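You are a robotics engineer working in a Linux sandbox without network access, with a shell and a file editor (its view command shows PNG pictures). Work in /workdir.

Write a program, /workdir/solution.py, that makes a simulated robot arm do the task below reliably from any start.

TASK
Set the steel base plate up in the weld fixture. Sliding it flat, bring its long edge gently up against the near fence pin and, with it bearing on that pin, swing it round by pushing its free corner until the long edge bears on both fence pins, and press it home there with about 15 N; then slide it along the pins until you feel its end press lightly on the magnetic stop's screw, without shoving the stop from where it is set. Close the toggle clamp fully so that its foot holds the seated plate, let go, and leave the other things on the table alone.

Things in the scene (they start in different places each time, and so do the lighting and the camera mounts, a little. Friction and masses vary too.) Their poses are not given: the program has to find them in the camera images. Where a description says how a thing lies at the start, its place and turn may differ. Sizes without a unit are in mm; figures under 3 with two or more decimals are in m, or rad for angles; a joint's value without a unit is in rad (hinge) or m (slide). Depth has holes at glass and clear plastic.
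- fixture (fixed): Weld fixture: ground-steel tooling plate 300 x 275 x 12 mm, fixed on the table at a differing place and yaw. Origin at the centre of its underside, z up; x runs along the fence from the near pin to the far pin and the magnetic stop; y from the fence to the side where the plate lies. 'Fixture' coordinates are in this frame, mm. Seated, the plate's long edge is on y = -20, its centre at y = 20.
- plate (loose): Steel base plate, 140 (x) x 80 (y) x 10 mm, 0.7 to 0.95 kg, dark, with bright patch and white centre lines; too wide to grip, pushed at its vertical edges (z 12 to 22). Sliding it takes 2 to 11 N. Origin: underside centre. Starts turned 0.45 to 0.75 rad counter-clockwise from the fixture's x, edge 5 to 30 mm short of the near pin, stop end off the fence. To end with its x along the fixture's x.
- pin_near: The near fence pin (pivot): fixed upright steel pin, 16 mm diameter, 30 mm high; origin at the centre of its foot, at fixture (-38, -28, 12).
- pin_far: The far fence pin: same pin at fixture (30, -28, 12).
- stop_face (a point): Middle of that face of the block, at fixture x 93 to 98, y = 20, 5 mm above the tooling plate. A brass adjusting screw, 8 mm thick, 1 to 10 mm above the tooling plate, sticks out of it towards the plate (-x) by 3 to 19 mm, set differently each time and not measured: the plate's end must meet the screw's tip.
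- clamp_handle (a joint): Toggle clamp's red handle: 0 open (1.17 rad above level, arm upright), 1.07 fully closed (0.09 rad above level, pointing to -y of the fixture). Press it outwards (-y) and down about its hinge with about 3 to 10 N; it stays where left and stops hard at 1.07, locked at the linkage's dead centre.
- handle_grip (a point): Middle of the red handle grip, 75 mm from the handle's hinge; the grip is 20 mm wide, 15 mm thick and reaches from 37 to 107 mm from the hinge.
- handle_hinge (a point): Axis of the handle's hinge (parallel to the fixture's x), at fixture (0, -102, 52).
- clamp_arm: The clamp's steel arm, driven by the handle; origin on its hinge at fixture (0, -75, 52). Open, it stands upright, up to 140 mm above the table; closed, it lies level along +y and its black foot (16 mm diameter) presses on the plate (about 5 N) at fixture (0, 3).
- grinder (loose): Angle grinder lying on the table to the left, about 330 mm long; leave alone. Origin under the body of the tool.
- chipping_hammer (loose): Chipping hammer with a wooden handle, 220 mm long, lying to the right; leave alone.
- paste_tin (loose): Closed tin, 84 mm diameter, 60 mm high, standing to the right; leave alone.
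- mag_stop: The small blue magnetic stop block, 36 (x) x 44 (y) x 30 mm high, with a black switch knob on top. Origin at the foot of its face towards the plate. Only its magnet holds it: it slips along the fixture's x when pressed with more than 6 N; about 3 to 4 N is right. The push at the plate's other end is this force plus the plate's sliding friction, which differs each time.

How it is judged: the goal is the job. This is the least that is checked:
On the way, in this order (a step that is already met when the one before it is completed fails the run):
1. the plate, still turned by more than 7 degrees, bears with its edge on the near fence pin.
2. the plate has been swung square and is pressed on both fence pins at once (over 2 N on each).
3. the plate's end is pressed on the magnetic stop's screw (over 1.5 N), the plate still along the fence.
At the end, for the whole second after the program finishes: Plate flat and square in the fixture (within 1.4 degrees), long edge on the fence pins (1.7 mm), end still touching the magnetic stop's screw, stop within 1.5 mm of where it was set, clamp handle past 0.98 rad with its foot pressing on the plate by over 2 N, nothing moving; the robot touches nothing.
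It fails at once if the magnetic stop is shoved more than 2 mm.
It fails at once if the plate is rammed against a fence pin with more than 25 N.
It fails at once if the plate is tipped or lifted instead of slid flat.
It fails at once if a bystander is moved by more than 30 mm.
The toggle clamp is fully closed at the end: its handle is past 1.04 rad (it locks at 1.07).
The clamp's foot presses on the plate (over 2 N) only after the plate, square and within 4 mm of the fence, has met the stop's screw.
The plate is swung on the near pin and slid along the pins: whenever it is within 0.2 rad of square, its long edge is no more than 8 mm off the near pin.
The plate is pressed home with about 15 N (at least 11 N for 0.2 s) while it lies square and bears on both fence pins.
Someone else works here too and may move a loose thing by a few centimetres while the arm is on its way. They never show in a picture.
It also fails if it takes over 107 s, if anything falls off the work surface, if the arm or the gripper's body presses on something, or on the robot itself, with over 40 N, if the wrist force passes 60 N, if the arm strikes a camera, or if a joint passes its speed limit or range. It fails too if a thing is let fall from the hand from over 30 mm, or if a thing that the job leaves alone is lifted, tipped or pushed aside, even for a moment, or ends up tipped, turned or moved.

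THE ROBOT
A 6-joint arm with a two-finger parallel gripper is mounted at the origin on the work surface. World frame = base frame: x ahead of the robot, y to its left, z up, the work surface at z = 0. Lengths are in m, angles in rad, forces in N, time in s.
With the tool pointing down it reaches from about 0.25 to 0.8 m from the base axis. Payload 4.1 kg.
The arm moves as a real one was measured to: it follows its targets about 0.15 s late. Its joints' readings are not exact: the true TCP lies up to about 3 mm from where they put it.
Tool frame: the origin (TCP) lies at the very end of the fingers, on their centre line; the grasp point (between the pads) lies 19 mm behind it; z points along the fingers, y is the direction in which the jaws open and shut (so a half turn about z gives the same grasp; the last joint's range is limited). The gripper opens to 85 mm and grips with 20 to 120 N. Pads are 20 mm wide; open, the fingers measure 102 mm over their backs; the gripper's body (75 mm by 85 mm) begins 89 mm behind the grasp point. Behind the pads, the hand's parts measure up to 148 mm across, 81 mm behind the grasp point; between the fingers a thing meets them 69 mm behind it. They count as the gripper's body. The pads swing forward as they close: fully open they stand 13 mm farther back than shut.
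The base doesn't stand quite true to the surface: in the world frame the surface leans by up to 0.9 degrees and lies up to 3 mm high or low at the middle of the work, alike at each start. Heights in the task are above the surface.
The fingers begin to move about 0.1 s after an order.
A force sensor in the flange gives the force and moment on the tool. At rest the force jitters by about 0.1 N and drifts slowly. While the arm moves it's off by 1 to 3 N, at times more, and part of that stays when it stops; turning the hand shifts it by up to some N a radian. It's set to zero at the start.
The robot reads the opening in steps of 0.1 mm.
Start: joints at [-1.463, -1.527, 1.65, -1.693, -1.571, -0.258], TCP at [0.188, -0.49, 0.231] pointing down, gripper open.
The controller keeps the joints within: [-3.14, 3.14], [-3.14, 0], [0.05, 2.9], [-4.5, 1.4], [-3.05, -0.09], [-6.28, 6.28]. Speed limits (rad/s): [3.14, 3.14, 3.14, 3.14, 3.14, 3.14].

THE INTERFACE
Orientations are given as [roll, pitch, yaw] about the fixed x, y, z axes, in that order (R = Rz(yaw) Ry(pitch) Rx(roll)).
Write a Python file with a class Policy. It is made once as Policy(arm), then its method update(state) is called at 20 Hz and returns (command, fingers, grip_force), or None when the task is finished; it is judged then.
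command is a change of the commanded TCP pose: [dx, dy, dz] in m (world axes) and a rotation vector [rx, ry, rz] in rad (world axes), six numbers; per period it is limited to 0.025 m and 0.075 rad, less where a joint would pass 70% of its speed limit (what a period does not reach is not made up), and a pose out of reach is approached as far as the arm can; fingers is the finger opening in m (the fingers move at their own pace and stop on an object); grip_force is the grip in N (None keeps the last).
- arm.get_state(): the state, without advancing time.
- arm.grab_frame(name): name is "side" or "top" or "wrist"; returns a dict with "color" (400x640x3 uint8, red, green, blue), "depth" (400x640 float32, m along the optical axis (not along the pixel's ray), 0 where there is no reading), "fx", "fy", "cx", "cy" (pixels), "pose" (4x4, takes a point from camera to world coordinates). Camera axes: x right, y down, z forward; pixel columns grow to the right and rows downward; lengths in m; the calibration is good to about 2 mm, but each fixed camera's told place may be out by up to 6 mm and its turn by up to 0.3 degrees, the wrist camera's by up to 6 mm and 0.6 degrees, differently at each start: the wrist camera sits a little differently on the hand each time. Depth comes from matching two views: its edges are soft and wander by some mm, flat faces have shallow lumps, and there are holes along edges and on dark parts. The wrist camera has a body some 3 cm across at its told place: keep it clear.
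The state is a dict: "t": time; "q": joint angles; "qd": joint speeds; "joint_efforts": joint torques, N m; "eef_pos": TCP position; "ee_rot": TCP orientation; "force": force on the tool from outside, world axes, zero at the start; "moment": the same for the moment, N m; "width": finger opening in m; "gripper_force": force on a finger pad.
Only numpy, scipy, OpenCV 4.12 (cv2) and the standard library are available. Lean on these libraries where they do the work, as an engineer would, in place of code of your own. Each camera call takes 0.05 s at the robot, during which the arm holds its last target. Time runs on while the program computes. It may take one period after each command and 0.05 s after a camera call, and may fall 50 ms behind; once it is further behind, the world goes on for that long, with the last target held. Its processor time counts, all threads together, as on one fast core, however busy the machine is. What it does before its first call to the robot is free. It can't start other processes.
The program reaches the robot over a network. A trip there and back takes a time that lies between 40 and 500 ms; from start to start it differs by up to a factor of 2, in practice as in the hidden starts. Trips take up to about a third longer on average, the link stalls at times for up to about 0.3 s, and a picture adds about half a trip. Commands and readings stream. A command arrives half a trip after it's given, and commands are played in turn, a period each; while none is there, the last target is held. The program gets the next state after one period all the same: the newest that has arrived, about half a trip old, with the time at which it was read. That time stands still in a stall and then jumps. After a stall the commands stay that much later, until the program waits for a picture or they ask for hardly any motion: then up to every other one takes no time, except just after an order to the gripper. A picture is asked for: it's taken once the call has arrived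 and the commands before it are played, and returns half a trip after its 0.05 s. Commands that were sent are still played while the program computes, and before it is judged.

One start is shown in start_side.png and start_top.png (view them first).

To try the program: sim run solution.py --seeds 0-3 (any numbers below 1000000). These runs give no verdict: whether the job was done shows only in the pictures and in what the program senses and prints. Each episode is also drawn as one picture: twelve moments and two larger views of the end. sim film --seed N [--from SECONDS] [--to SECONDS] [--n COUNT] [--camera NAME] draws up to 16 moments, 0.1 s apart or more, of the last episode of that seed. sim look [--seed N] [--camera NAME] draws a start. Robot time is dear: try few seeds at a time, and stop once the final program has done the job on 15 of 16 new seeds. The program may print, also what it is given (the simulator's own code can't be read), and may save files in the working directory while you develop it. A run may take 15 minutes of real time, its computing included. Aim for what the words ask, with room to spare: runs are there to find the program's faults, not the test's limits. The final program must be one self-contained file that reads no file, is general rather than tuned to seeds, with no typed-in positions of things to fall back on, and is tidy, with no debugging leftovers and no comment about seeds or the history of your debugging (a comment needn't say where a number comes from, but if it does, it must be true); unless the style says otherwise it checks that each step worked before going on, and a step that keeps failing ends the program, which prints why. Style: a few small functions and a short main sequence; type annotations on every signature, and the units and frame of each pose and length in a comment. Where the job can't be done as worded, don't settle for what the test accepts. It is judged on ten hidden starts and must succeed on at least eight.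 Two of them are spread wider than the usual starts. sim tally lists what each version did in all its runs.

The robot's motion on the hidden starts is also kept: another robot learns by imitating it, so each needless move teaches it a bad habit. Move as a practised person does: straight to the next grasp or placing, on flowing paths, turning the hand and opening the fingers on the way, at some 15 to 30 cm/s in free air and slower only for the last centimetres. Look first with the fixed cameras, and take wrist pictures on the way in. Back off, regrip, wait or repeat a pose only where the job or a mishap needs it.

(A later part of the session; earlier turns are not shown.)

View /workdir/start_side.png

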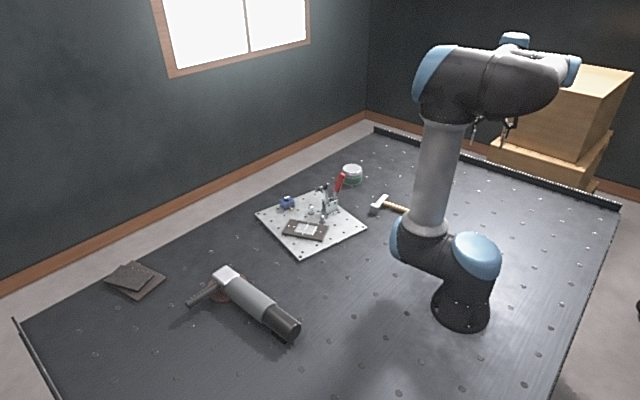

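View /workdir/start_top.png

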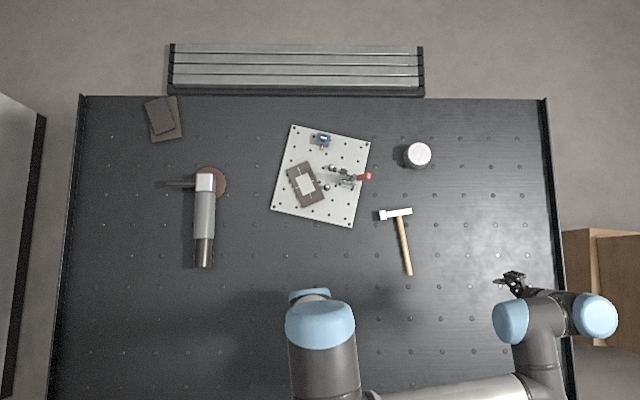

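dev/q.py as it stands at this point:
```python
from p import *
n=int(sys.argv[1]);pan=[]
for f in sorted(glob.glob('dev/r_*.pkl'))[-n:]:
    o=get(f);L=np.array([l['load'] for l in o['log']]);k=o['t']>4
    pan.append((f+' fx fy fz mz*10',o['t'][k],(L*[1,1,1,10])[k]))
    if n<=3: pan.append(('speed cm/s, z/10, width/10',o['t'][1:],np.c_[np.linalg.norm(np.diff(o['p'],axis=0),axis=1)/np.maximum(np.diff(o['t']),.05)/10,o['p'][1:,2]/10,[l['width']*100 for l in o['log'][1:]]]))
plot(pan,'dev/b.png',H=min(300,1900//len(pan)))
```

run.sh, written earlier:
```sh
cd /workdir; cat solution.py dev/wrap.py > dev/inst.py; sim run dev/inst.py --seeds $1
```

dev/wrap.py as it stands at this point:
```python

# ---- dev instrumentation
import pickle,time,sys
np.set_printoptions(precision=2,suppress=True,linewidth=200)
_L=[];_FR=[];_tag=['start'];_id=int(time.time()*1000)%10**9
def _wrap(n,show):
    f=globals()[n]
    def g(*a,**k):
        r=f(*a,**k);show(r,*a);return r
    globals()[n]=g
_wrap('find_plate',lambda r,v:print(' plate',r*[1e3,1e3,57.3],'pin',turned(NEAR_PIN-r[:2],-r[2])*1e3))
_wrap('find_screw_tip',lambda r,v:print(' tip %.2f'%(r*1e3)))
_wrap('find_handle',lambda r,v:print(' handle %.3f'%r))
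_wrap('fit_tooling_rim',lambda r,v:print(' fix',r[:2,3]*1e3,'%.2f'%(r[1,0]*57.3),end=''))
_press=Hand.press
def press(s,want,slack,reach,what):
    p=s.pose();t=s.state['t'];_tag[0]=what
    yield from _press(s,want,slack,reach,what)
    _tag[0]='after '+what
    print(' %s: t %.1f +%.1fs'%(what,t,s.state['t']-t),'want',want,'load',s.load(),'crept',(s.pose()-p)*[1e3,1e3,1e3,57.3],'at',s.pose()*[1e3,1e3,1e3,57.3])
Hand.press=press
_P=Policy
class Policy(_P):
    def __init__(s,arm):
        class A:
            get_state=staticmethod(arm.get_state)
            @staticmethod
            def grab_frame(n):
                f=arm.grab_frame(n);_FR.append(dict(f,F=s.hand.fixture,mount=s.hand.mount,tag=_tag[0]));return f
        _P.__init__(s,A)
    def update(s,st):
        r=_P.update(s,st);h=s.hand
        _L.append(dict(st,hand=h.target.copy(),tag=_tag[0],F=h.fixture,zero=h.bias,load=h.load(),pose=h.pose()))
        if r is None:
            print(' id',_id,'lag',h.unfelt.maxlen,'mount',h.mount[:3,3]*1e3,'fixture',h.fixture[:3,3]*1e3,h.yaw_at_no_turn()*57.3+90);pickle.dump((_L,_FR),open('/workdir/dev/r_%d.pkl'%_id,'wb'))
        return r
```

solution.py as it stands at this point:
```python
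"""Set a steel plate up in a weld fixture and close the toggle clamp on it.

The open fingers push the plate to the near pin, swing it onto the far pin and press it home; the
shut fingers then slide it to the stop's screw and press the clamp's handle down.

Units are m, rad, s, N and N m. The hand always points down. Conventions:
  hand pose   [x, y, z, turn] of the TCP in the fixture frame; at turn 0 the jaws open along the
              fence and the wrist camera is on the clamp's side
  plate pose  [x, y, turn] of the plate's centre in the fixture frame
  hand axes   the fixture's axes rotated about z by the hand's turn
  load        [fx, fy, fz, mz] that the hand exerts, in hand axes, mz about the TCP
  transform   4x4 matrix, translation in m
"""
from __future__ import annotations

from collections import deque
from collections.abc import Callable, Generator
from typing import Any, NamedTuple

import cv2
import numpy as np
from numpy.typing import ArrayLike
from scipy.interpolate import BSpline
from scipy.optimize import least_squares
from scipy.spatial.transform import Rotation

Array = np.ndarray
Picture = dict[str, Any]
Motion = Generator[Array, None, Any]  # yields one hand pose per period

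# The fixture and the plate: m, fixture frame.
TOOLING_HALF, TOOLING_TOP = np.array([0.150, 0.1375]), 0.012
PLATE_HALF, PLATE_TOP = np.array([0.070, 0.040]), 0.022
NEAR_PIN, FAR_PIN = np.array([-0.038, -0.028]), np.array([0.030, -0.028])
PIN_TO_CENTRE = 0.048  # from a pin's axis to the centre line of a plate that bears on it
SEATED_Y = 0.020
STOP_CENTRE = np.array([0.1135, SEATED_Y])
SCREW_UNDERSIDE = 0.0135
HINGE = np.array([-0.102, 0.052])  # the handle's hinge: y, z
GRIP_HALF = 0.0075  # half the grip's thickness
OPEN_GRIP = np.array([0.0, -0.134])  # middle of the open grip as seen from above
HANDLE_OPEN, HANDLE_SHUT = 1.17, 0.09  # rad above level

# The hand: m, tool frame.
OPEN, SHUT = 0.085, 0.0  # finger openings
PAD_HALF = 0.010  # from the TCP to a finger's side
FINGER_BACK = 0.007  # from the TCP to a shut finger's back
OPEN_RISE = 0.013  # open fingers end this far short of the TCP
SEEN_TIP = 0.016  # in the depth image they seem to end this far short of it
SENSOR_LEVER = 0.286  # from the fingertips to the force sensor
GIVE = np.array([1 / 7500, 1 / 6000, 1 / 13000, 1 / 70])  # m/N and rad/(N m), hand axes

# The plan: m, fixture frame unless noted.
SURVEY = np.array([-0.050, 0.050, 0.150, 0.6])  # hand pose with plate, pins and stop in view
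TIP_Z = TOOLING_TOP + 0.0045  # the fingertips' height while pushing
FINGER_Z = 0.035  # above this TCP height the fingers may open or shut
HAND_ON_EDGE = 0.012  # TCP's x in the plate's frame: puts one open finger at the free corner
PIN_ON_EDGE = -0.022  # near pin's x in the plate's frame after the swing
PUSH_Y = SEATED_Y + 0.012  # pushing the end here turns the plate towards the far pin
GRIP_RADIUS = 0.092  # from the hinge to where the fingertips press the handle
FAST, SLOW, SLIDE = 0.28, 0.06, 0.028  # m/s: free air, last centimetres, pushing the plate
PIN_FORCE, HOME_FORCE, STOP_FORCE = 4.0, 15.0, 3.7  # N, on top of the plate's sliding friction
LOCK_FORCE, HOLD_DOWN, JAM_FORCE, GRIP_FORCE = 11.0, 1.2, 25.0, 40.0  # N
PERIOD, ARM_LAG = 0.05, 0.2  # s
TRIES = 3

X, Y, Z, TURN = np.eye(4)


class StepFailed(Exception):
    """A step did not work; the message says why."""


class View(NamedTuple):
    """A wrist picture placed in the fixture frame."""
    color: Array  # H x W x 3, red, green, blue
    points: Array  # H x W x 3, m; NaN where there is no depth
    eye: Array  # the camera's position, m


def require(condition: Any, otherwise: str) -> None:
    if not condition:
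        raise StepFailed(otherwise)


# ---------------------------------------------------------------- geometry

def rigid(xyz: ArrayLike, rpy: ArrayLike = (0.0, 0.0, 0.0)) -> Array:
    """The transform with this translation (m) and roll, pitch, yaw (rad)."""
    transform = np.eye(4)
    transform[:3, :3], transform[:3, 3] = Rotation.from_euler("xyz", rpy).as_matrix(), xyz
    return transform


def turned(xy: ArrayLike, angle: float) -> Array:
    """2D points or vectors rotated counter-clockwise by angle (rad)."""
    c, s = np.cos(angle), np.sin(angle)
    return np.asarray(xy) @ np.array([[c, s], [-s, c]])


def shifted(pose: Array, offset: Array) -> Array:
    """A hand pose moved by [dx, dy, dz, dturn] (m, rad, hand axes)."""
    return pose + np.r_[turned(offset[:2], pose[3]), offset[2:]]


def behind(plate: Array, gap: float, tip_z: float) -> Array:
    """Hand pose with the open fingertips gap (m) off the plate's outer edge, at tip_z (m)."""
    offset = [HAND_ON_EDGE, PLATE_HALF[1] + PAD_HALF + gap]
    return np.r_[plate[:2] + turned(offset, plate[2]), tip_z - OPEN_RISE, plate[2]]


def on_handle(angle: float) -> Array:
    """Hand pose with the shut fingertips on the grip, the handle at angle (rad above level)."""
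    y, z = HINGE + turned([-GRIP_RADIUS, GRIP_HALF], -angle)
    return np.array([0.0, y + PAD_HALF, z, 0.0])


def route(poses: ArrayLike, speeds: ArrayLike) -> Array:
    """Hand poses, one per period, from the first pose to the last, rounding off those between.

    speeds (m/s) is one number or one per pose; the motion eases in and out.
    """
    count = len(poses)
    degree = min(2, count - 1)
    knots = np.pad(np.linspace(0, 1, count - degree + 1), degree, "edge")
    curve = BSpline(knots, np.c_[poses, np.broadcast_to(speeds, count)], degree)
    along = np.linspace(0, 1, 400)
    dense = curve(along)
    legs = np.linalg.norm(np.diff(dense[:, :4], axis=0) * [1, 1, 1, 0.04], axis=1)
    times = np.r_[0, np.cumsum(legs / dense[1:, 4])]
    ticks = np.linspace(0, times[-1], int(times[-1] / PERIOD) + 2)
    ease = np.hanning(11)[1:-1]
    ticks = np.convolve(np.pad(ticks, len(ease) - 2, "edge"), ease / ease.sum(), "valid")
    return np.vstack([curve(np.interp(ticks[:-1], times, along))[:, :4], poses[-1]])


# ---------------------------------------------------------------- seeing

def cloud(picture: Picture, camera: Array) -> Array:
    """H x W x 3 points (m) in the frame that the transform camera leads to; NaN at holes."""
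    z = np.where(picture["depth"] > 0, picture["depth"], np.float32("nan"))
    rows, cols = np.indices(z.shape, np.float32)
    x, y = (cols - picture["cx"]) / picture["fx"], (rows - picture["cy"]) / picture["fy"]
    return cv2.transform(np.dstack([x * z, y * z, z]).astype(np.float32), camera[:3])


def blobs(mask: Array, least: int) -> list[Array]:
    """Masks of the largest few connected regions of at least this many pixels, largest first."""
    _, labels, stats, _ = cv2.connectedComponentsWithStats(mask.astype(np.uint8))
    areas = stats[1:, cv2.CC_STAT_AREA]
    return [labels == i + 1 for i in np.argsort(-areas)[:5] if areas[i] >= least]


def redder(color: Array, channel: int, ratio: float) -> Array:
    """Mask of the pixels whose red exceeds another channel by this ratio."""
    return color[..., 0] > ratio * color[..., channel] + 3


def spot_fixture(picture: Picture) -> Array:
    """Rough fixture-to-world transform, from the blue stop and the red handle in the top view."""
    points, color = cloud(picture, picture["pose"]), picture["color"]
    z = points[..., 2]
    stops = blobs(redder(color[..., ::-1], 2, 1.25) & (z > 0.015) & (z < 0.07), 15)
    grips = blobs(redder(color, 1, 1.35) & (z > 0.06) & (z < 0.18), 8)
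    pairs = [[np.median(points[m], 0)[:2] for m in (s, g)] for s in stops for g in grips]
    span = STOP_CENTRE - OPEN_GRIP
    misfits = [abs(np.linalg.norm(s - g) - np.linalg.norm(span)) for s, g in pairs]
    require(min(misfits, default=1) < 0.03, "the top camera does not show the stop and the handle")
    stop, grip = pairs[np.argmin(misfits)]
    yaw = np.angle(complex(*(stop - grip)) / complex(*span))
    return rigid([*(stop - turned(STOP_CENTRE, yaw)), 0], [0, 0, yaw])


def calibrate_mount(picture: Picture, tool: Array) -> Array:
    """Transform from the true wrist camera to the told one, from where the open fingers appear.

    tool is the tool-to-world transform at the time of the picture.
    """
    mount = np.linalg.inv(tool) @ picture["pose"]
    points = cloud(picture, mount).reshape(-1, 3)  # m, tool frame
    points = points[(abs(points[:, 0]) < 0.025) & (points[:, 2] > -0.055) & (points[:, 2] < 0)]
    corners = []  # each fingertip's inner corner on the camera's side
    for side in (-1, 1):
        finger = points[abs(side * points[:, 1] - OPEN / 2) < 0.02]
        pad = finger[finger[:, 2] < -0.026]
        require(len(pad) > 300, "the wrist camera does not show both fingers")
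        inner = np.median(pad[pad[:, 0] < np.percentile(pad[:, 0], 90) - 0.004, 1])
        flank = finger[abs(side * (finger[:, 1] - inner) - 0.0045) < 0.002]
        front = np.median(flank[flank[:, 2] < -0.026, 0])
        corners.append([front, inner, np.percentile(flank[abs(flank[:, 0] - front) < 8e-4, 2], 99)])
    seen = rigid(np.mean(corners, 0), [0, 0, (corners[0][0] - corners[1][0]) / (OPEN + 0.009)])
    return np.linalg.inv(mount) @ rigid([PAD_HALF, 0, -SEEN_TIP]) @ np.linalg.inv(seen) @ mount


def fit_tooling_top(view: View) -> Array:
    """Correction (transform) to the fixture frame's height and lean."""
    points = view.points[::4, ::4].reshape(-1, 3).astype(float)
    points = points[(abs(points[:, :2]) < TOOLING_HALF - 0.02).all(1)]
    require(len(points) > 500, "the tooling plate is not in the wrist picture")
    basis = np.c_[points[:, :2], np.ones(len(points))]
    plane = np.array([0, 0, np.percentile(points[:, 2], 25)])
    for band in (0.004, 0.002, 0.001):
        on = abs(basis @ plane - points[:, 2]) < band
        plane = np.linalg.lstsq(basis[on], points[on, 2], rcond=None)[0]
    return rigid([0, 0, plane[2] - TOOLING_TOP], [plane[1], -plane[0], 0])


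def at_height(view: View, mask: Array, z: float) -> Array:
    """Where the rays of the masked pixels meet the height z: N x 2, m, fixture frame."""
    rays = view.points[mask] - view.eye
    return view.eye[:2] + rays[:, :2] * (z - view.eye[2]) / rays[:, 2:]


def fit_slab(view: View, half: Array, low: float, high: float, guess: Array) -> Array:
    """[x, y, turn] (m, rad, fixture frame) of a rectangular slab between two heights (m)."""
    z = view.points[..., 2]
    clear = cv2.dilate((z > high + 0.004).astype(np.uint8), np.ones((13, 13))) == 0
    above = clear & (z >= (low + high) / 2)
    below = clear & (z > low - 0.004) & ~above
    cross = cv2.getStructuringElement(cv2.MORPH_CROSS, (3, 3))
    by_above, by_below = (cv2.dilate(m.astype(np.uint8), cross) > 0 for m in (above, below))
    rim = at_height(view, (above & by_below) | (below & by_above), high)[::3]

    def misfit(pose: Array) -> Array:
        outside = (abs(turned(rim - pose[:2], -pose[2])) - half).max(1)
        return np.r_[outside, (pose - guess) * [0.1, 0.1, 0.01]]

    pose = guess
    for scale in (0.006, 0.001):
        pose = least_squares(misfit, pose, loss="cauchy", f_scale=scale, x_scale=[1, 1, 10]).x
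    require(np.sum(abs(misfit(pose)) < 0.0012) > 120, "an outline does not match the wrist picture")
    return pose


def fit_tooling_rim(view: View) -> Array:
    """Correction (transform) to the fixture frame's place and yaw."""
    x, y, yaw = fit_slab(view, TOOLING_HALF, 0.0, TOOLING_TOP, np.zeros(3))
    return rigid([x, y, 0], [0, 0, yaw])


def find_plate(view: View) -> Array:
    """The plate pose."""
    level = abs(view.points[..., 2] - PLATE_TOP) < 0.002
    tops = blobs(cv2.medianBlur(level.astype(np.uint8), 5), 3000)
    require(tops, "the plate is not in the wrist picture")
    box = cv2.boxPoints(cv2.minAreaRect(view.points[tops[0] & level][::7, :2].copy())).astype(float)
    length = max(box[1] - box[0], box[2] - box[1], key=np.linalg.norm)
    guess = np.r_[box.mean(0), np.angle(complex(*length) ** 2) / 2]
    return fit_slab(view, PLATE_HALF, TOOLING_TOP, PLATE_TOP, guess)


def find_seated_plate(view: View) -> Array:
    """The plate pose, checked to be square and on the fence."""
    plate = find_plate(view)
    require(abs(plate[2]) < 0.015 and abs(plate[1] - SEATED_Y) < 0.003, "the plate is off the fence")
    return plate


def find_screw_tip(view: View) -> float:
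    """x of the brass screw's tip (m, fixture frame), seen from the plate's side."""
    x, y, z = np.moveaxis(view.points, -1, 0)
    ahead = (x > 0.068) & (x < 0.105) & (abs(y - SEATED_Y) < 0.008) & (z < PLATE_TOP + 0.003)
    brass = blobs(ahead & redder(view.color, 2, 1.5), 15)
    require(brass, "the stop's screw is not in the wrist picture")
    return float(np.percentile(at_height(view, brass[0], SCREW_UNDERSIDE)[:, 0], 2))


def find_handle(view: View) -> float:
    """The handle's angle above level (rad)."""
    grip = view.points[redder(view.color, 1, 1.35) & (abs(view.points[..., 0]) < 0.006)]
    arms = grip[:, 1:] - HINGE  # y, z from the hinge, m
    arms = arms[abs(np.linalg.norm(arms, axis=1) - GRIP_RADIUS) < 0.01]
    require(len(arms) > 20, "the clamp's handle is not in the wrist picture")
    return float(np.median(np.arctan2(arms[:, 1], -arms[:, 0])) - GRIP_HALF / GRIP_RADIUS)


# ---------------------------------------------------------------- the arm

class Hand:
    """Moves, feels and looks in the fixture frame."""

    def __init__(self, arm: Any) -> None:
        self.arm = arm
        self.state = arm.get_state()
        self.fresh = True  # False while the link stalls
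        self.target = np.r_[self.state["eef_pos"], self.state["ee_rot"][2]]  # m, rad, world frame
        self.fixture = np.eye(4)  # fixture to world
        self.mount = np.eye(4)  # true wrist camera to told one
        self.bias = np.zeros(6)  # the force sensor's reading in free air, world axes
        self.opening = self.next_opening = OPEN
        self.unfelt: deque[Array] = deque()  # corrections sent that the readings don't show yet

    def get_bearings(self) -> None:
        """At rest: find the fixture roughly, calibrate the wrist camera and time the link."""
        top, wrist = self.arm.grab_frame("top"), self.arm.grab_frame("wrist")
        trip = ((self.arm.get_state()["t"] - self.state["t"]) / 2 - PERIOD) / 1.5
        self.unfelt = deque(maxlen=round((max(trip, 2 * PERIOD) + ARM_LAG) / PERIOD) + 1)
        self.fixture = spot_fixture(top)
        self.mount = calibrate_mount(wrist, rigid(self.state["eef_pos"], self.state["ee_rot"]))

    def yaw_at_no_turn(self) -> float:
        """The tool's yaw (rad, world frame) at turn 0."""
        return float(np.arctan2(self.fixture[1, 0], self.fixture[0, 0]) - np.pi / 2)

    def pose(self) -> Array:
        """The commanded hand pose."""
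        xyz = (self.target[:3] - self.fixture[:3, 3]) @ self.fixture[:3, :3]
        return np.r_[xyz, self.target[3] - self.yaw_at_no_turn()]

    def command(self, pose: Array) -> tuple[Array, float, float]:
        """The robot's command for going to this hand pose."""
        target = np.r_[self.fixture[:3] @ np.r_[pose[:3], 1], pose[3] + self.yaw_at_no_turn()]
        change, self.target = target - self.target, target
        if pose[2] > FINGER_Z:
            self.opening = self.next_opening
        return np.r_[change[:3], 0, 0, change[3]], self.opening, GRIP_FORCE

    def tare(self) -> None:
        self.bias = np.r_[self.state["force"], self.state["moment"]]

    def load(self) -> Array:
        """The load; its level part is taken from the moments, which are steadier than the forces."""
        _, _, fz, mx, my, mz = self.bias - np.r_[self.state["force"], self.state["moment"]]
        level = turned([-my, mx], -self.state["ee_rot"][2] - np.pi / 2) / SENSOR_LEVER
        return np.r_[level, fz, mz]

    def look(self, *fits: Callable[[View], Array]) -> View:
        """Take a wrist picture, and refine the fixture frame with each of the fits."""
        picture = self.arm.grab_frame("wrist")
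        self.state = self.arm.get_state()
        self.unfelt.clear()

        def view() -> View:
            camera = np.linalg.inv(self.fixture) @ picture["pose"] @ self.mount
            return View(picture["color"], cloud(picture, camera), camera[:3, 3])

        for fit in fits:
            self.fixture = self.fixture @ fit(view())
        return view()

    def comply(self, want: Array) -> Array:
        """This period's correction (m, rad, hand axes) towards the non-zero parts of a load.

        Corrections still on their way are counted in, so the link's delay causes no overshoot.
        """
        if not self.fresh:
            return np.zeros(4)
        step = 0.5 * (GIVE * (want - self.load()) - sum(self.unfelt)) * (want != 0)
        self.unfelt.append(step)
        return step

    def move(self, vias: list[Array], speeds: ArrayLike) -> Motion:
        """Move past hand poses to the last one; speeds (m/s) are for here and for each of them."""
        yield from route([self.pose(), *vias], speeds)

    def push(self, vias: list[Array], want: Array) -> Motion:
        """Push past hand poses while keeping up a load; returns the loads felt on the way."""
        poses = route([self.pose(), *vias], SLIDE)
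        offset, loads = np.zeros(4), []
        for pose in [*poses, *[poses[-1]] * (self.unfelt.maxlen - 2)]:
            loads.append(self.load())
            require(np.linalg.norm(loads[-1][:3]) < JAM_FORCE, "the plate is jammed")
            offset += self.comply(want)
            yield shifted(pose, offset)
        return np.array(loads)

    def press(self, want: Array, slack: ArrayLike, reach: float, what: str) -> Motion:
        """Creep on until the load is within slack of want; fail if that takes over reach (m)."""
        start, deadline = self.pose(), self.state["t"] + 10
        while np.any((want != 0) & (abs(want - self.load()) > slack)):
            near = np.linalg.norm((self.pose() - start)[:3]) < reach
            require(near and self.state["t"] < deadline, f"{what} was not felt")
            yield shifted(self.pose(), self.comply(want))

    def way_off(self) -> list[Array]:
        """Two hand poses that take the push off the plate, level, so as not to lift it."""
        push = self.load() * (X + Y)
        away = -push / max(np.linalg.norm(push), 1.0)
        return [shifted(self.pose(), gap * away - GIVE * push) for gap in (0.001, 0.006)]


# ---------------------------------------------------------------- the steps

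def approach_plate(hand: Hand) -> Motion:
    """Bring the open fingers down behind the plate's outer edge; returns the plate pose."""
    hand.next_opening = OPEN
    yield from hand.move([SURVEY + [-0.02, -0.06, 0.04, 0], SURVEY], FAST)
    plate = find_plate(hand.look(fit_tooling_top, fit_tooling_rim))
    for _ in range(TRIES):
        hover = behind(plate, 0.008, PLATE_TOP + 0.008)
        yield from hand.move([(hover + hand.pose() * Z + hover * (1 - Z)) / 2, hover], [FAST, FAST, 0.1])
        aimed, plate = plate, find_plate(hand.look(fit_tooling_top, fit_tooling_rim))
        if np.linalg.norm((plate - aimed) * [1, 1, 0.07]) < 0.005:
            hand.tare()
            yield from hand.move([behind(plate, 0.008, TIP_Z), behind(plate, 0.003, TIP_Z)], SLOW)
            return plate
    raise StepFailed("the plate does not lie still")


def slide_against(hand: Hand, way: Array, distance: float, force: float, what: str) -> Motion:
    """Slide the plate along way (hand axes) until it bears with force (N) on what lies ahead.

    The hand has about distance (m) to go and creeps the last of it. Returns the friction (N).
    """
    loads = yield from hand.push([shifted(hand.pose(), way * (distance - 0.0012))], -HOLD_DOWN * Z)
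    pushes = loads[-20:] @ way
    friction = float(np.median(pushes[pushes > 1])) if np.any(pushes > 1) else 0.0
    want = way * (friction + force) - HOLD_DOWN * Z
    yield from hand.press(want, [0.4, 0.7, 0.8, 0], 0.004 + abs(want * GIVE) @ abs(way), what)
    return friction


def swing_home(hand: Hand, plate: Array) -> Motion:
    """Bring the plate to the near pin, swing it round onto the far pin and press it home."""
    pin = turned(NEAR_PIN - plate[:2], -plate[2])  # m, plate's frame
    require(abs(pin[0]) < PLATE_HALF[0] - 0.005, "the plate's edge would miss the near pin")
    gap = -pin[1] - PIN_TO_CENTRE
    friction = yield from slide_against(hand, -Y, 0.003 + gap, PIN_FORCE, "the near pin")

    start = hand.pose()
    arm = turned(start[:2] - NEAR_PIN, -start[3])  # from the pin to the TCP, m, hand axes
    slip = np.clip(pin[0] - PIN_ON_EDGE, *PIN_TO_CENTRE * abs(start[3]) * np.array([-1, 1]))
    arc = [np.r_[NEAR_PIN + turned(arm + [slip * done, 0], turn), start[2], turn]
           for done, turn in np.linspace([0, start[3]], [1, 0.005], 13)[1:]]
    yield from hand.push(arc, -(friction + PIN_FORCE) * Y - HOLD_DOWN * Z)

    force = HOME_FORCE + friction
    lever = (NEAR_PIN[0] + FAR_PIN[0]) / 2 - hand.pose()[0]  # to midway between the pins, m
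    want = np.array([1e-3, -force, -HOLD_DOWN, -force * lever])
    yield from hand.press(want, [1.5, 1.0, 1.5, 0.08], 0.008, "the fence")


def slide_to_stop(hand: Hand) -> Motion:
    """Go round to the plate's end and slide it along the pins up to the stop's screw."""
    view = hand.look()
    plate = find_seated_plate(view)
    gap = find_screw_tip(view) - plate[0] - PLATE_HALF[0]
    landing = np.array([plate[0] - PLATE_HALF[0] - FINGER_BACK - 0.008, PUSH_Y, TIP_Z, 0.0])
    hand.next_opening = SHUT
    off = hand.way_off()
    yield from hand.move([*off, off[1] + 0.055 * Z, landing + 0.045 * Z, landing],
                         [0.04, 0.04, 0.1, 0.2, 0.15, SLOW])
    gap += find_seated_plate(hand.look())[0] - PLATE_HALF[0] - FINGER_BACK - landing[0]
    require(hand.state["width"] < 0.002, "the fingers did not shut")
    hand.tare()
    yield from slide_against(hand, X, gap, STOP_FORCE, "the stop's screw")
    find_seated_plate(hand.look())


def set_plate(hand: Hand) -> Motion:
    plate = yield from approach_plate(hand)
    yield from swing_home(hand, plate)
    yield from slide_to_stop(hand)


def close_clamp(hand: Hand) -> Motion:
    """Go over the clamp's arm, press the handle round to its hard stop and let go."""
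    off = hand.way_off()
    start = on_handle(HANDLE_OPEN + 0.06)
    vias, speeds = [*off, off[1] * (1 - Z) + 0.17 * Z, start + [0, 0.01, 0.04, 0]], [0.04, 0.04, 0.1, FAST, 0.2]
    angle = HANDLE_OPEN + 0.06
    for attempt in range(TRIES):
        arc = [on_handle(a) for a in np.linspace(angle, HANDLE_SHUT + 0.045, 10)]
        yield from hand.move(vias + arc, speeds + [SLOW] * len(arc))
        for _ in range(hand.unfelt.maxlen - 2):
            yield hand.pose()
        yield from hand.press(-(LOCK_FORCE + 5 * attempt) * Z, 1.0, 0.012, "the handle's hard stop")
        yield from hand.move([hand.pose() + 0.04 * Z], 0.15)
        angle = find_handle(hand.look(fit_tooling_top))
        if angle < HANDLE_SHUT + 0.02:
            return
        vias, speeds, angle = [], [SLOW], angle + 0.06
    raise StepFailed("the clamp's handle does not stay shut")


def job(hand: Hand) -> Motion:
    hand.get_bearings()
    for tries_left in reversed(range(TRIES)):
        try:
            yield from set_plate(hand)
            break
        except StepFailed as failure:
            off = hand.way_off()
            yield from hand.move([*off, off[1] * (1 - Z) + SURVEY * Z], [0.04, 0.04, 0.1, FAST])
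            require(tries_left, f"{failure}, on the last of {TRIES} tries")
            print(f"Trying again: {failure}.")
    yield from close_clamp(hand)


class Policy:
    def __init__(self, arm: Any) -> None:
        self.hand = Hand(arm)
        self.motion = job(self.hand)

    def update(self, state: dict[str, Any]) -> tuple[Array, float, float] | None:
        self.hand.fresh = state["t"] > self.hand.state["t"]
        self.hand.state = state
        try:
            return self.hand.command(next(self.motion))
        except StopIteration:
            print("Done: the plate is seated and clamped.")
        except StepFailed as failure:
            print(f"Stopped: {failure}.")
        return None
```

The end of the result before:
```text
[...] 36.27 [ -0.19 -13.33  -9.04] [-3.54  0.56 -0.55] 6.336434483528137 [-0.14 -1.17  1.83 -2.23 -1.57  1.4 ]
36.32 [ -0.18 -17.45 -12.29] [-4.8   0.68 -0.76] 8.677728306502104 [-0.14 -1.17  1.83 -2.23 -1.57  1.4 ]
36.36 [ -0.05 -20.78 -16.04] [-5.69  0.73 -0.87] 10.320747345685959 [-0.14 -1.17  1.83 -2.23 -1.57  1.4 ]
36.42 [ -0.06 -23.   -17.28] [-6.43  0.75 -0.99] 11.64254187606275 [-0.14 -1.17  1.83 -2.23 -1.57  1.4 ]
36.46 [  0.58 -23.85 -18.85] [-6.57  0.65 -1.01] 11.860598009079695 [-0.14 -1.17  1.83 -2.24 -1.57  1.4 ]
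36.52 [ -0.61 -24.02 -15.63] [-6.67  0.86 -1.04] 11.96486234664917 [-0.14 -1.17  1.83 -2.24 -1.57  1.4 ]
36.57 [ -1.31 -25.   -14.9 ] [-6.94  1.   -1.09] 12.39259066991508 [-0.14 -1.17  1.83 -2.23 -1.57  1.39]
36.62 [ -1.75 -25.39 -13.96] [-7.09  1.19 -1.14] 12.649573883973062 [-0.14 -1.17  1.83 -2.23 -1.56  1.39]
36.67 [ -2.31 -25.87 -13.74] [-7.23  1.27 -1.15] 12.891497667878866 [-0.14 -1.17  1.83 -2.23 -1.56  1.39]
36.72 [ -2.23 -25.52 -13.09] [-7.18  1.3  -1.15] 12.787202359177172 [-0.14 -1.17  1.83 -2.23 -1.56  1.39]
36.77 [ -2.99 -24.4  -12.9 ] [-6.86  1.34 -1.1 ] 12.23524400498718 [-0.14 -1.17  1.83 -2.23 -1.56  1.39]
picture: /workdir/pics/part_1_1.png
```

```bash
cd /workdir; python3 - <<'E'
import re
s=open('solution.py').read()
def rep(a,b):
    global s
    assert s.count(a)==1,a
    s=s.replace(a,b)
def between(a,b,new):
    global s
    i=s.index(a);j=s.index(b,i);s=s[:i]+new+s[j:]
rep("from collections import deque\n","")
rep("SCREW_UNDERSIDE = 0.0135\n","SCREW_Z = 0.0175  # height of the screw's axis\n")
rep("HANDLE_OPEN, HANDLE_SHUT = 1.17, 0.09  # rad above level\n","HANDLE_OPEN, HANDLE_SHUT = 1.17, 0.09  # rad above level\nPLATE_WEIGHT = 8.1  # N, middle of its range\n")
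rep("GIVE = np.array([1 / 7500, 1 / 6000, 1 / 13000, 1 / 70])  # m/N and rad/(N m), hand axes\n",
"""STIFFNESS = 5000.0  # N/m, against a level push
# Speed of correction per unit of load error: m/(N s) and rad/(N m s), hand axes.
FIRM_GAINS = np.array([2.0e-4, 2.8e-4, 1.2e-4, 0.02])  # the plate or handle is backed up
SLIDING_GAINS = np.array([3.0e-4, 3.0e-4, 0.7e-4, 0.0])  # the plate slides freely
""")
between("PIN_FORCE, HOME","TRIES =","""TURN_RATE = 0.8  # rad/s, at most
PIN_FORCE, HOME_FORCE, STOP_FORCE = 4.0, 15.0, 3.7  # N, on top of the plate's sliding friction
LOCK_FORCE = 8.0  # N, on top of the handle's own resistance
HOLD_DOWN = 2.0  # N of downward drag kept on the plate's edge, so that it never lifts
JAM_FORCE, GRIP_FORCE = 35.0, 40.0  # N
PERIOD = 0.05  # s
LAG = 6  # periods from a command to its showing in the readings
""")
between("    legs = np.linalg.norm(np.diff","    ticks = np.linspace","""    legs = np.diff(dense, axis=0)
    spans = np.maximum(np.linalg.norm(legs[:, :3], axis=1) / dense[1:, 4], abs(legs[:, 3]) / TURN_RATE)
    times = np.r_[0, np.cumsum(spans)]
""")
between("def at_height","def fit_slab","")
rep("""    rim = at_height(view, (above & by_below) | (below & by_above), high)[::3]
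""","""    rays = view.points[(above & by_below) | (below & by_above)][::3] - view.eye
    rim = view.eye[:2] + rays[:, :2] * (high - view.eye[2]) / rays[:, 2:]
""")
between("def find_seated_plate","def find_handle",'''def find_seated_plate(view: View, near_x: float) -> Array:
    """Pose of the plate expected on the fence at about near_x (m); checks that it is there."""
    plate = fit_slab(view, PLATE_HALF, TOOLING_TOP, PLATE_TOP, np.array([near_x, SEATED_Y, 0.0]))
    require(abs(plate[2]) < 0.015 and abs(plate[1] - SEATED_Y) < 0.003, "the plate is off the fence")
    return plate


def find_screw_gap(view: View, plate: Array) -> float:
    """Distance (m) from the seated plate's end to the screw's tip."""
    ahead, aside, z = np.moveaxis(view.points - [plate[0] + PLATE_HALF[0], plate[1], 0], -1, 0)
    tip = ahead[(ahead > 0.0015) & (abs(aside) < 0.0025) & (abs(z - SCREW_Z) < 0.002)]
    if len(tip) < 8 and plate[0] > 0:  # so close to the tip that it hides it
        return 0.0
    require(len(tip) >= 8, "the stop's screw is not in the wrist picture")
    return float(np.median(tip))


''')
rep("        self.unfelt: deque[Array] = deque()  # corrections sent that the readings don't show yet\n","")
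between('        """At rest: find','    def yaw_at_no_turn','''        """At rest: find the fixture roughly and calibrate the wrist camera."""
        self.fixture = spot_fixture(self.arm.grab_frame("top"))
        tool = rigid(self.state["eef_pos"], self.state["ee_rot"])
        self.mount = calibrate_mount(self.arm.grab_frame("wrist"), tool)

''')
rep("        self.unfelt.clear()\n","")
between("    def comply","    def way_off",'''    def comply(self, error: Array, gains: Array) -> Array:
        """This period's step (m, rad, hand axes) for a load error; none on stale readings."""
        return gains * error * PERIOD * self.fresh

    def move(self, vias: list[Array], speeds: ArrayLike) -> Motion:
        """Move past hand poses to the last one; speeds (m/s) are for here and for each of them."""
        yield from route([self.pose(), *vias], speeds)

    def push(self, vias: list[Array], speeds: ArrayLike, want: Array, gains: Array) -> Motion:
        """Move likewise, keeping up the non-zero parts of a load; returns the loads felt."""
        poses = route([self.pose(), *vias], speeds)
        offset, loads = np.zeros(4), []
        for pose in [*poses, *[poses[-1]] * (LAG // 2)]:
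            loads.append(self.load())
            require(np.linalg.norm(loads[-1][:3]) < JAM_FORCE, "the hand met too much resistance")
            offset += self.comply((want - loads[-1]) * (want != 0), gains)
            yield shifted(pose, offset)
        return np.array(loads)

    def press(self, error: Callable[[Array], Array], slack: ArrayLike, gains: Array,
              reach: float, what: str) -> Motion:
        """Creep on until error(load) is within slack; fail if that takes more than reach (m)."""
        start, deadline = self.pose(), self.state["t"] + 10
        while np.any(abs(error(self.load())) > slack):
            near = np.linalg.norm((self.pose() - start)[:3]) < reach
            require(near and self.state["t"] < deadline, f"{what} was not felt")
            yield shifted(self.pose(), self.comply(error(self.load()), gains))

''')
rep("gap * away - GIVE * push","gap * away - push / STIFFNESS")
between("def approach_plate","def job",'''def approach_plate(hand: Hand) -> Motion:
    """Bring the open fingers to just above and behind the plate's edge; returns the plate pose."""
    hand.next_opening = OPEN
    yield from hand.move([SURVEY], FAST)
    plate = find_plate(hand.look(fit_tooling_top, fit_tooling_rim))
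    for _ in range(TRIES):
        hover = behind(plate, 0.008, PLATE_TOP + 0.008)
        yield from hand.move([at_height(hover, (hover[2] + hand.pose()[2]) / 2), hover], [FAST, FAST, 0.1])
        aimed, plate = plate, find_plate(hand.look(fit_tooling_top, fit_tooling_rim))
        if np.linalg.norm((plate - aimed) * [1, 1, 0.07]) < 0.005:
            return plate
    raise StepFailed("the plate does not lie still")


def slide_against(hand: Hand, vias: list[Array], way: Array, force: float, what: str) -> Motion:
    """Slide the plate along way (hand axes) until it bears with force (N) on what lies ahead.

    vias are hand poses, the last one where contact is due. Returns the sliding friction (N).
    """
    hand.tare()
    vias = [*vias[:-1], shifted(vias[-1], -0.0012 * way)]
    loads = yield from hand.push(vias, SLIDE, -HOLD_DOWN * Z, SLIDING_GAINS)
    sliding = loads[loads @ way > 1][-20:]
    mu = np.median(sliding @ way / (PLATE_WEIGHT - sliding[:, 2])) if len(sliding) else 0.0

    def error(load: Array) -> Array:
        bearing = load @ way - mu * (PLATE_WEIGHT - load[2])  # downward drag adds to the friction
        return (force - bearing) * way - (HOLD_DOWN + load[2]) * Z

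    reach = 0.004 + (mu * PLATE_WEIGHT + force) / STIFFNESS
    yield from hand.press(error, [0.5, 1.0, np.inf, np.inf], SLIDING_GAINS, reach, what)
    return mu * (PLATE_WEIGHT + HOLD_DOWN)


def swing_home(hand: Hand, plate: Array) -> Motion:
    """Bring the plate to the near pin, swing it round onto the far pin and press it home."""
    pin = turned(NEAR_PIN - plate[:2], -plate[2])  # m, plate's frame
    require(abs(pin[0]) < PLATE_HALF[0] - 0.005, "the plate's edge would miss the near pin")
    vias = [behind(plate, gap, TIP_Z) for gap in (0.008, 0.002, pin[1] + PIN_TO_CENTRE)]
    friction = yield from slide_against(hand, vias, -Y, PIN_FORCE, "the near pin")

    start = hand.pose()
    arm = turned(start[:2] - NEAR_PIN, -start[3])  # from the pin to the TCP, m, hand axes
    slip = np.clip(pin[0] - PIN_ON_EDGE, *PIN_TO_CENTRE * abs(start[3]) * np.array([-1, 1]))
    arc = [np.r_[NEAR_PIN + turned(arm + [slip * done, 0], turn), start[2], turn]
           for done, turn in np.linspace([0, start[3]], [1, 0.002], 13)[1:]]
    yield from hand.push(arc, SLIDE, -(friction + PIN_FORCE) * Y - HOLD_DOWN * Z, FIRM_GAINS)

    force = HOME_FORCE + friction
    lever = (NEAR_PIN[0] + FAR_PIN[0]) / 2 - hand.pose()[0]  # to midway between the pins, m
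    want = np.array([0.0, -force, -HOLD_DOWN, -force * lever])
    yield from hand.press(lambda load: want - load, [1.5, 1.5, np.inf, 0.1], FIRM_GAINS, 0.008, "the fence")


def slide_to_stop(hand: Hand) -> Motion:
    """Go round to the plate's end and slide it along the pins up to the stop's screw."""
    view = hand.look()
    plate = find_seated_plate(view, hand.pose()[0] - HAND_ON_EDGE)
    gap = find_screw_gap(view, plate)
    to_centre = PLATE_HALF[0] + FINGER_BACK  # from the pushing TCP, m
    landing = np.array([plate[0] - to_centre - 0.008, PUSH_Y, TIP_Z, 0.0])
    hand.next_opening = SHUT
    off = hand.way_off()
    yield from hand.move([*off, off[1] + 0.055 * Z, landing + 0.045 * Z, landing],
                         [0.04, 0.04, 0.1, 0.2, 0.15, SLOW])
    plate = find_seated_plate(hand.look(), plate[0])
    require(hand.state["width"] < 0.002, "the fingers did not shut")
    contact = np.r_[plate[0] + gap - to_centre, landing[1:]]
    yield from slide_against(hand, [contact], X, STOP_FORCE, "the stop's screw")
    find_seated_plate(hand.look(), plate[0] + gap)


def set_plate(hand: Hand) -> Motion:
    plate = yield from approach_plate(hand)
    yield from swing_home(hand, plate)
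    yield from slide_to_stop(hand)


def close_clamp(hand: Hand) -> Motion:
    """Go over the clamp's arm, press the handle round to its hard stop and let go."""
    off = hand.way_off()
    angle = HANDLE_OPEN
    vias = [*off, at_height(off[1], 0.17), on_handle(angle) + [0, 0.015, 0.04, 0]]
    speeds = [0.04, 0.04, 0.1, FAST, 0.2]
    for attempt in range(TRIES):
        arc = [on_handle(a) for a in np.linspace(angle + 0.06, HANDLE_SHUT + 0.025, 10)]
        loads = yield from hand.push(vias + arc, speeds + [SLOW] * len(arc), np.zeros(4), np.zeros(4))
        force = np.median(-loads[-15:, 2]) + LOCK_FORCE * (1 + attempt / 2)
        yield from hand.press(lambda load: -max(force + load[2], 0) * Z, 1.5, 1.6 * FIRM_GAINS,
                              0.012, "the handle's hard stop")
        yield from hand.move([hand.pose() + 0.04 * Z], 0.15)
        angle = find_handle(hand.look(fit_tooling_top))
        if angle < HANDLE_SHUT + 0.02:
            return
        vias, speeds = [], [SLOW]
    raise StepFailed("the clamp's handle does not stay shut")


''')
rep("off[1] * (1 - Z) + SURVEY * Z","at_height(off[1], SURVEY[2])")
rep("def behind(",'''def at_height(pose: Array, z: float) -> Array:
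    """A hand pose moved straight up or down to z (m)."""
    return np.r_[pose[:2], z, pose[3]]


def behind(''')
open('solution.py','w').write(s)
w=open('dev/wrap.py').read()
w=w.replace("_wrap('find_screw_tip',lambda r,v:print(' tip %.2f'%(r*1e3)))","_wrap('find_screw_gap',lambda r,*v:print(' gap %.2f'%(r*1e3)))\n_wrap('find_seated_plate',lambda r,*v:print(' seated',r*[1e3,1e3,57.3]))")
w=w.replace("want,slack,reach,what","err,slack,gains,reach,what").replace("'want',want,","'e0',e0,").replace("p=s.pose();","p=s.pose();e0=err(np.zeros(4));").replace("'lag',h.unfelt.maxlen,","")
open('dev/wrap.py','w').write(w)
E
sh dev/run.sh 0-3; python3 dev/q.py 4
```

View /workdir/dev/b.png

```text
seed 0: ran (29.22 s, 0.12 s of it while the program computed)
  peaks (forces smoothed over 0.04 s; joint_speed as a share of its limit): {'wrist_N': 20.31, 'joint_speed': 0.21}
  printed:
     fix [6.45 6.89] 0.34 plate [-43.63  50.19  37.97] pin [-43.67 -65.11]
     fix [ 0.21 -0.23] -0.15 plate [-44.33  50.54  38.41] pin [-43.83 -65.49]
     the near pin: t 6.8 +2.3s e0 [-0.   -8.32 -2.   -0.  ] load [ 0.46 -9.41 -3.81  0.17] crept [ 1.5  -1.89  0.09  0.  ] at [-54.37  82.53   3.51  38.41]
     the fence: t 11.5 +1.6s e0 [  0.   -20.38  -2.    -0.  ] load [ -0.91 -20.53  -2.18   0.09] crept [ 0.64 -2.22 -0.2  -0.17] at [-3.55 66.02  2.85 -0.05]
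     seated [-15.43  18.92   0.16]
     gap 22.38
     seated [-15.27  20.13   0.27]
     the stop's screw: t 17.0 +2.2s e0 [ 8.66  0.   -2.    0.  ] load [11.23 -0.47 -4.9  -0.01] crept [1.97 0.   0.13 0.  ] at [-69.12  32.    16.63   0.  ]
     seated [ 7.78 20.01  0.17]
     the handle's hard stop: t 23.7 +3.0s e0 [-0.   -0.   -9.57 -0.  ] load [ 3.14  0.68 -8.48  0.03] crept [ 0.   -0.   -3.51  0.  ] at [   0.   -182.53   66.49    0.  ]
     handle 0.091
    Done: the plate is seated and clamped.
     id 218518627 mount [-3.24 -4.34 -0.03] fixture [606.25   3.21   1.12] -13.384389624212176
seed 1: ran (43.89 s, 0.11 s of it while the program computed)
  peaks (forces smoothed over 0.04 s; joint_speed as a share of its limit): {'wrist_N': 22.25, 'joint_speed': 0.3}
  printed:
     fix [11.28 -4.21] -0.78 plate [-49.16  46.05  33.11] pin [-31.1  -68.12]
     fix [ 1.25 -0.05] 0.07 plate [-49.71  46.36  32.83] pin [-30.47 -68.83]
     the near pin: t 6.8 +2.1s e0 [-0.   -9.06 -2.   -0.  ] load [  1.16 -12.44  -6.9    0.16] crept [ 1.2  -1.87  0.2   0.  ] at [-54.88  76.52   3.72  32.83]
     the fence: t 11.2 +2.2s e0 [  0.   -21.31  -2.    -0.  ] load [ -1.4  -21.36  -3.08   0.03] crept [ 0.59 -2.19  0.28 -0.24] at [-3.6  66.39  3.68 -0.13]
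     seated [-15.44  19.47   0.19]
     gap 36.55
     seated [-16.24  20.29   0.26]
     the stop's screw: t 17.9 +3.5s e0 [ 9.6  0.  -2.   0. ] load [12.96 -1.67 -5.23 -0.  ] crept [3.41 0.   0.19 0.  ] at [-54.47  32.    16.93   0.  ]
    Trying again: an outline does not match the wrist picture.
     fix [-1.33 -0.  ] -0.00 plate [21.86 20.33 -0.08] pin [-59.8  -48.41]
     fix [ 0.03 -0.69] 0.00 plate [22.77 20.48 -0.12] pin [-60.66 -48.61]
     the near pin: t 27.4 +1.2s e0 [-0. -4. -2. -0.] load [ 0.72 -3.26 -1.78  0.14] crept [-0.   -1.22 -0.13  0.  ] at [34.88 69.82  3.24 -0.12]
     the fence: t 29.1 +1.5s e0 [  0.   -15.    -2.     0.58] load [ -0.28 -15.09  -3.24   0.67] crept [-0.05 -1.97  0.29  0.2 ] at [34.31 68.16  3.54  0.32]
     seated [22.65 19.88 -0.07]
     gap 0.00
     seated [21.65 20.61  0.02]
     the stop's screw: t 33.8 +1.7s e0 [ 3.7  0.  -2.   0. ] load [ 3.26 -0.45 -2.46 -0.  ] crept [ 1.72 -0.   -0.25  0.  ] at [-54.83  32.    16.14   0.  ]
     seated [22.05 20.64  0.1 ]
     the handle's hard stop: t 39.9 +1.6s e0 [-0.   -0.   -8.64 -0.  ] load [ 2.06 -2.52 -7.3   0.01] crept [-0.    0.   -1.76  0.  ] at [  -0.   -182.53   68.25    0.  ]
     handle 0.089
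    Done: the plate is seated and clamped.
     id 218518873 mount [ 2.64 -3.88  2.06] fixture [571.34 -28.2   -1.54] 13.449382489446378
seed 2: ran (31.66 s, 0.11 s of it while the program computed)
  peaks (forces smoothed over 0.04 s; joint_speed as a share of its limit): {'wrist_N': 20.98, 'joint_speed': 0.22}
  printed:
     fix [5.34 4.2 ] 0.67 plate [-45.99  48.44  26.61] pin [-27.09 -71.93]
     fix [1.41 0.79] -0.05 plate [-46.45  49.    26.73] pin [-27.09 -72.58]
     the near pin: t 6.7 +2.0s e0 [-0.   -9.15 -2.   -0.  ] load [  0.52 -10.13  -3.02   0.16] crept [ 0.99 -1.96  0.02  0.  ] at [-46.72  76.22   3.34  26.73]
     the fence: t 10.8 +1.7s e0 [  0.   -21.43  -2.    -0.  ] load [ -1.03 -21.14  -2.15   0.09] crept [ 0.5  -1.98 -0.16 -0.19] at [-3.7  66.79  2.89 -0.08]
     seated [-15.33  19.42   0.24]
     gap 25.36
     seated [-16.03  20.29   0.22]
     the stop's screw: t 16.4 +4.5s e0 [ 9.05  0.   -2.    0.  ] load [11.74 -0.75 -4.54 -0.01] crept [ 3.69 -0.    0.25  0.  ] at [-65.18  32.    16.94   0.  ]
     seated [10.11 20.21  0.12]
     the handle's hard stop: t 25.3 +4.2s e0 [-0.   -0.   -9.45 -0.  ] load [ 2.03  0.6  -8.06  0.01] crept [-0.    0.   -4.99  0.  ] at [  -0.   -182.53   65.02    0.  ]
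     handle 0.089
    Done: the plate is seated and clamped.
     id 218518680 mount [-2.9  -4.83 -2.26] fixture [539.95   6.71   0.3 ] -11.100822837079448
seed 3: ran (40.55 s, 0.1 s of it while the program computed)
  peaks (forces smoothed over 0.04 s; joint_speed as a share of its limit): {'wrist_N': 18.91, 'joint_speed': 0.28}
  printed:
     fix [10.19 11.88] 1.13 plate [-51.38  46.55  28.54] pin [-23.87 -71.88]
     fix [1.14 0.09] 0.06 plate [-51.98  46.91  28.47] pin [-23.41 -72.52]
     the near pin: t 6.7 +1.4s e0 [-0.   -7.16 -2.   -0.  ] load [ 0.54 -7.87 -4.3   0.11] crept [ 0.65 -1.21  0.07  0.  ] at [-53.5   74.88   3.42  28.47]
     the fence: t 10.5 +1.2s e0 [  0.   -18.94  -2.    -0.  ] load [ -0.43 -18.84  -0.94   0.09] crept [-0.35 -2.13 -0.16 -0.38] at [-4.54 66.97  3.29 -0.26]
     seated [-18.71  19.63   0.12]
     gap 39.00
     seated [-19.49  20.48   0.11]
     the stop's screw: t 16.1 +2.8s e0 [ 7.14  0.   -2.    0.  ] load [ 8.85 -0.46 -5.06  0.01] crept [ 2.69 -0.    0.15  0.  ] at [-56.   32.   16.6   0. ]
    Trying again: an outline does not match the wrist picture.
     fix [-0.9  -0.09] 0.07 plate [21.16 20.77 -0.3 ] pin [-58.91 -49.08]
     fix [-0.97 -0.9 ] -0.02 plate [22.72 21.1  -0.36] pin [-60.41 -49.48]
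     the near pin: t 24.7 +0.6s e0 [-0. -4. -2. -0.] load [ 0.46 -3.07 -1.1   0.14] crept [-0.   -0.56 -0.07  0.  ] at [35.02 70.19  3.28 -0.36]
     the fence: t 25.9 +0.9s e0 [  0.   -15.    -2.     0.57] load [  0.52 -13.52  -3.42   0.61] crept [ 0.13 -2.02 -0.05  0.27] at [34.05 68.65  3.17  0.39]
     seated [22.45 20.52 -0.  ]
     gap 0.00
     seated [21.77 21.02  0.03]
     the stop's screw: t 29.8 +1.4s e0 [ 3.7  0.  -2.   0. ] load [ 3.22 -0.04 -1.73  0.01] crept [ 1.33  0.   -0.17  0.  ] at [-55.1   32.    16.22   0.  ]
     seated [21.78 21.08  0.2 ]
     the handle's hard stop: t 35.5 +2.8s e0 [-0.   -0.   -8.97 -0.  ] load [ 2.72 -0.35 -7.87  0.02] crept [ 0.   -0.   -3.43  0.  ] at [   0.   -182.53   66.58    0.  ]
     handle 0.087
    Done: the plate is seated and clamped.
     id 218518627 mount [-1.75 -1.18  3.39] fixture [528.58  18.92   1.21] 3.0981726997456462
seed 0 drawn, picture: /workdir/pics/film_17_0.png
seed 1 drawn, picture: /workdir/pics/film_17_1.png
seed 2 drawn, picture: /workdir/pics/film_17_2.png
seed 3 drawn, picture: /workdir/pics/film_17_3.png
4 run
```

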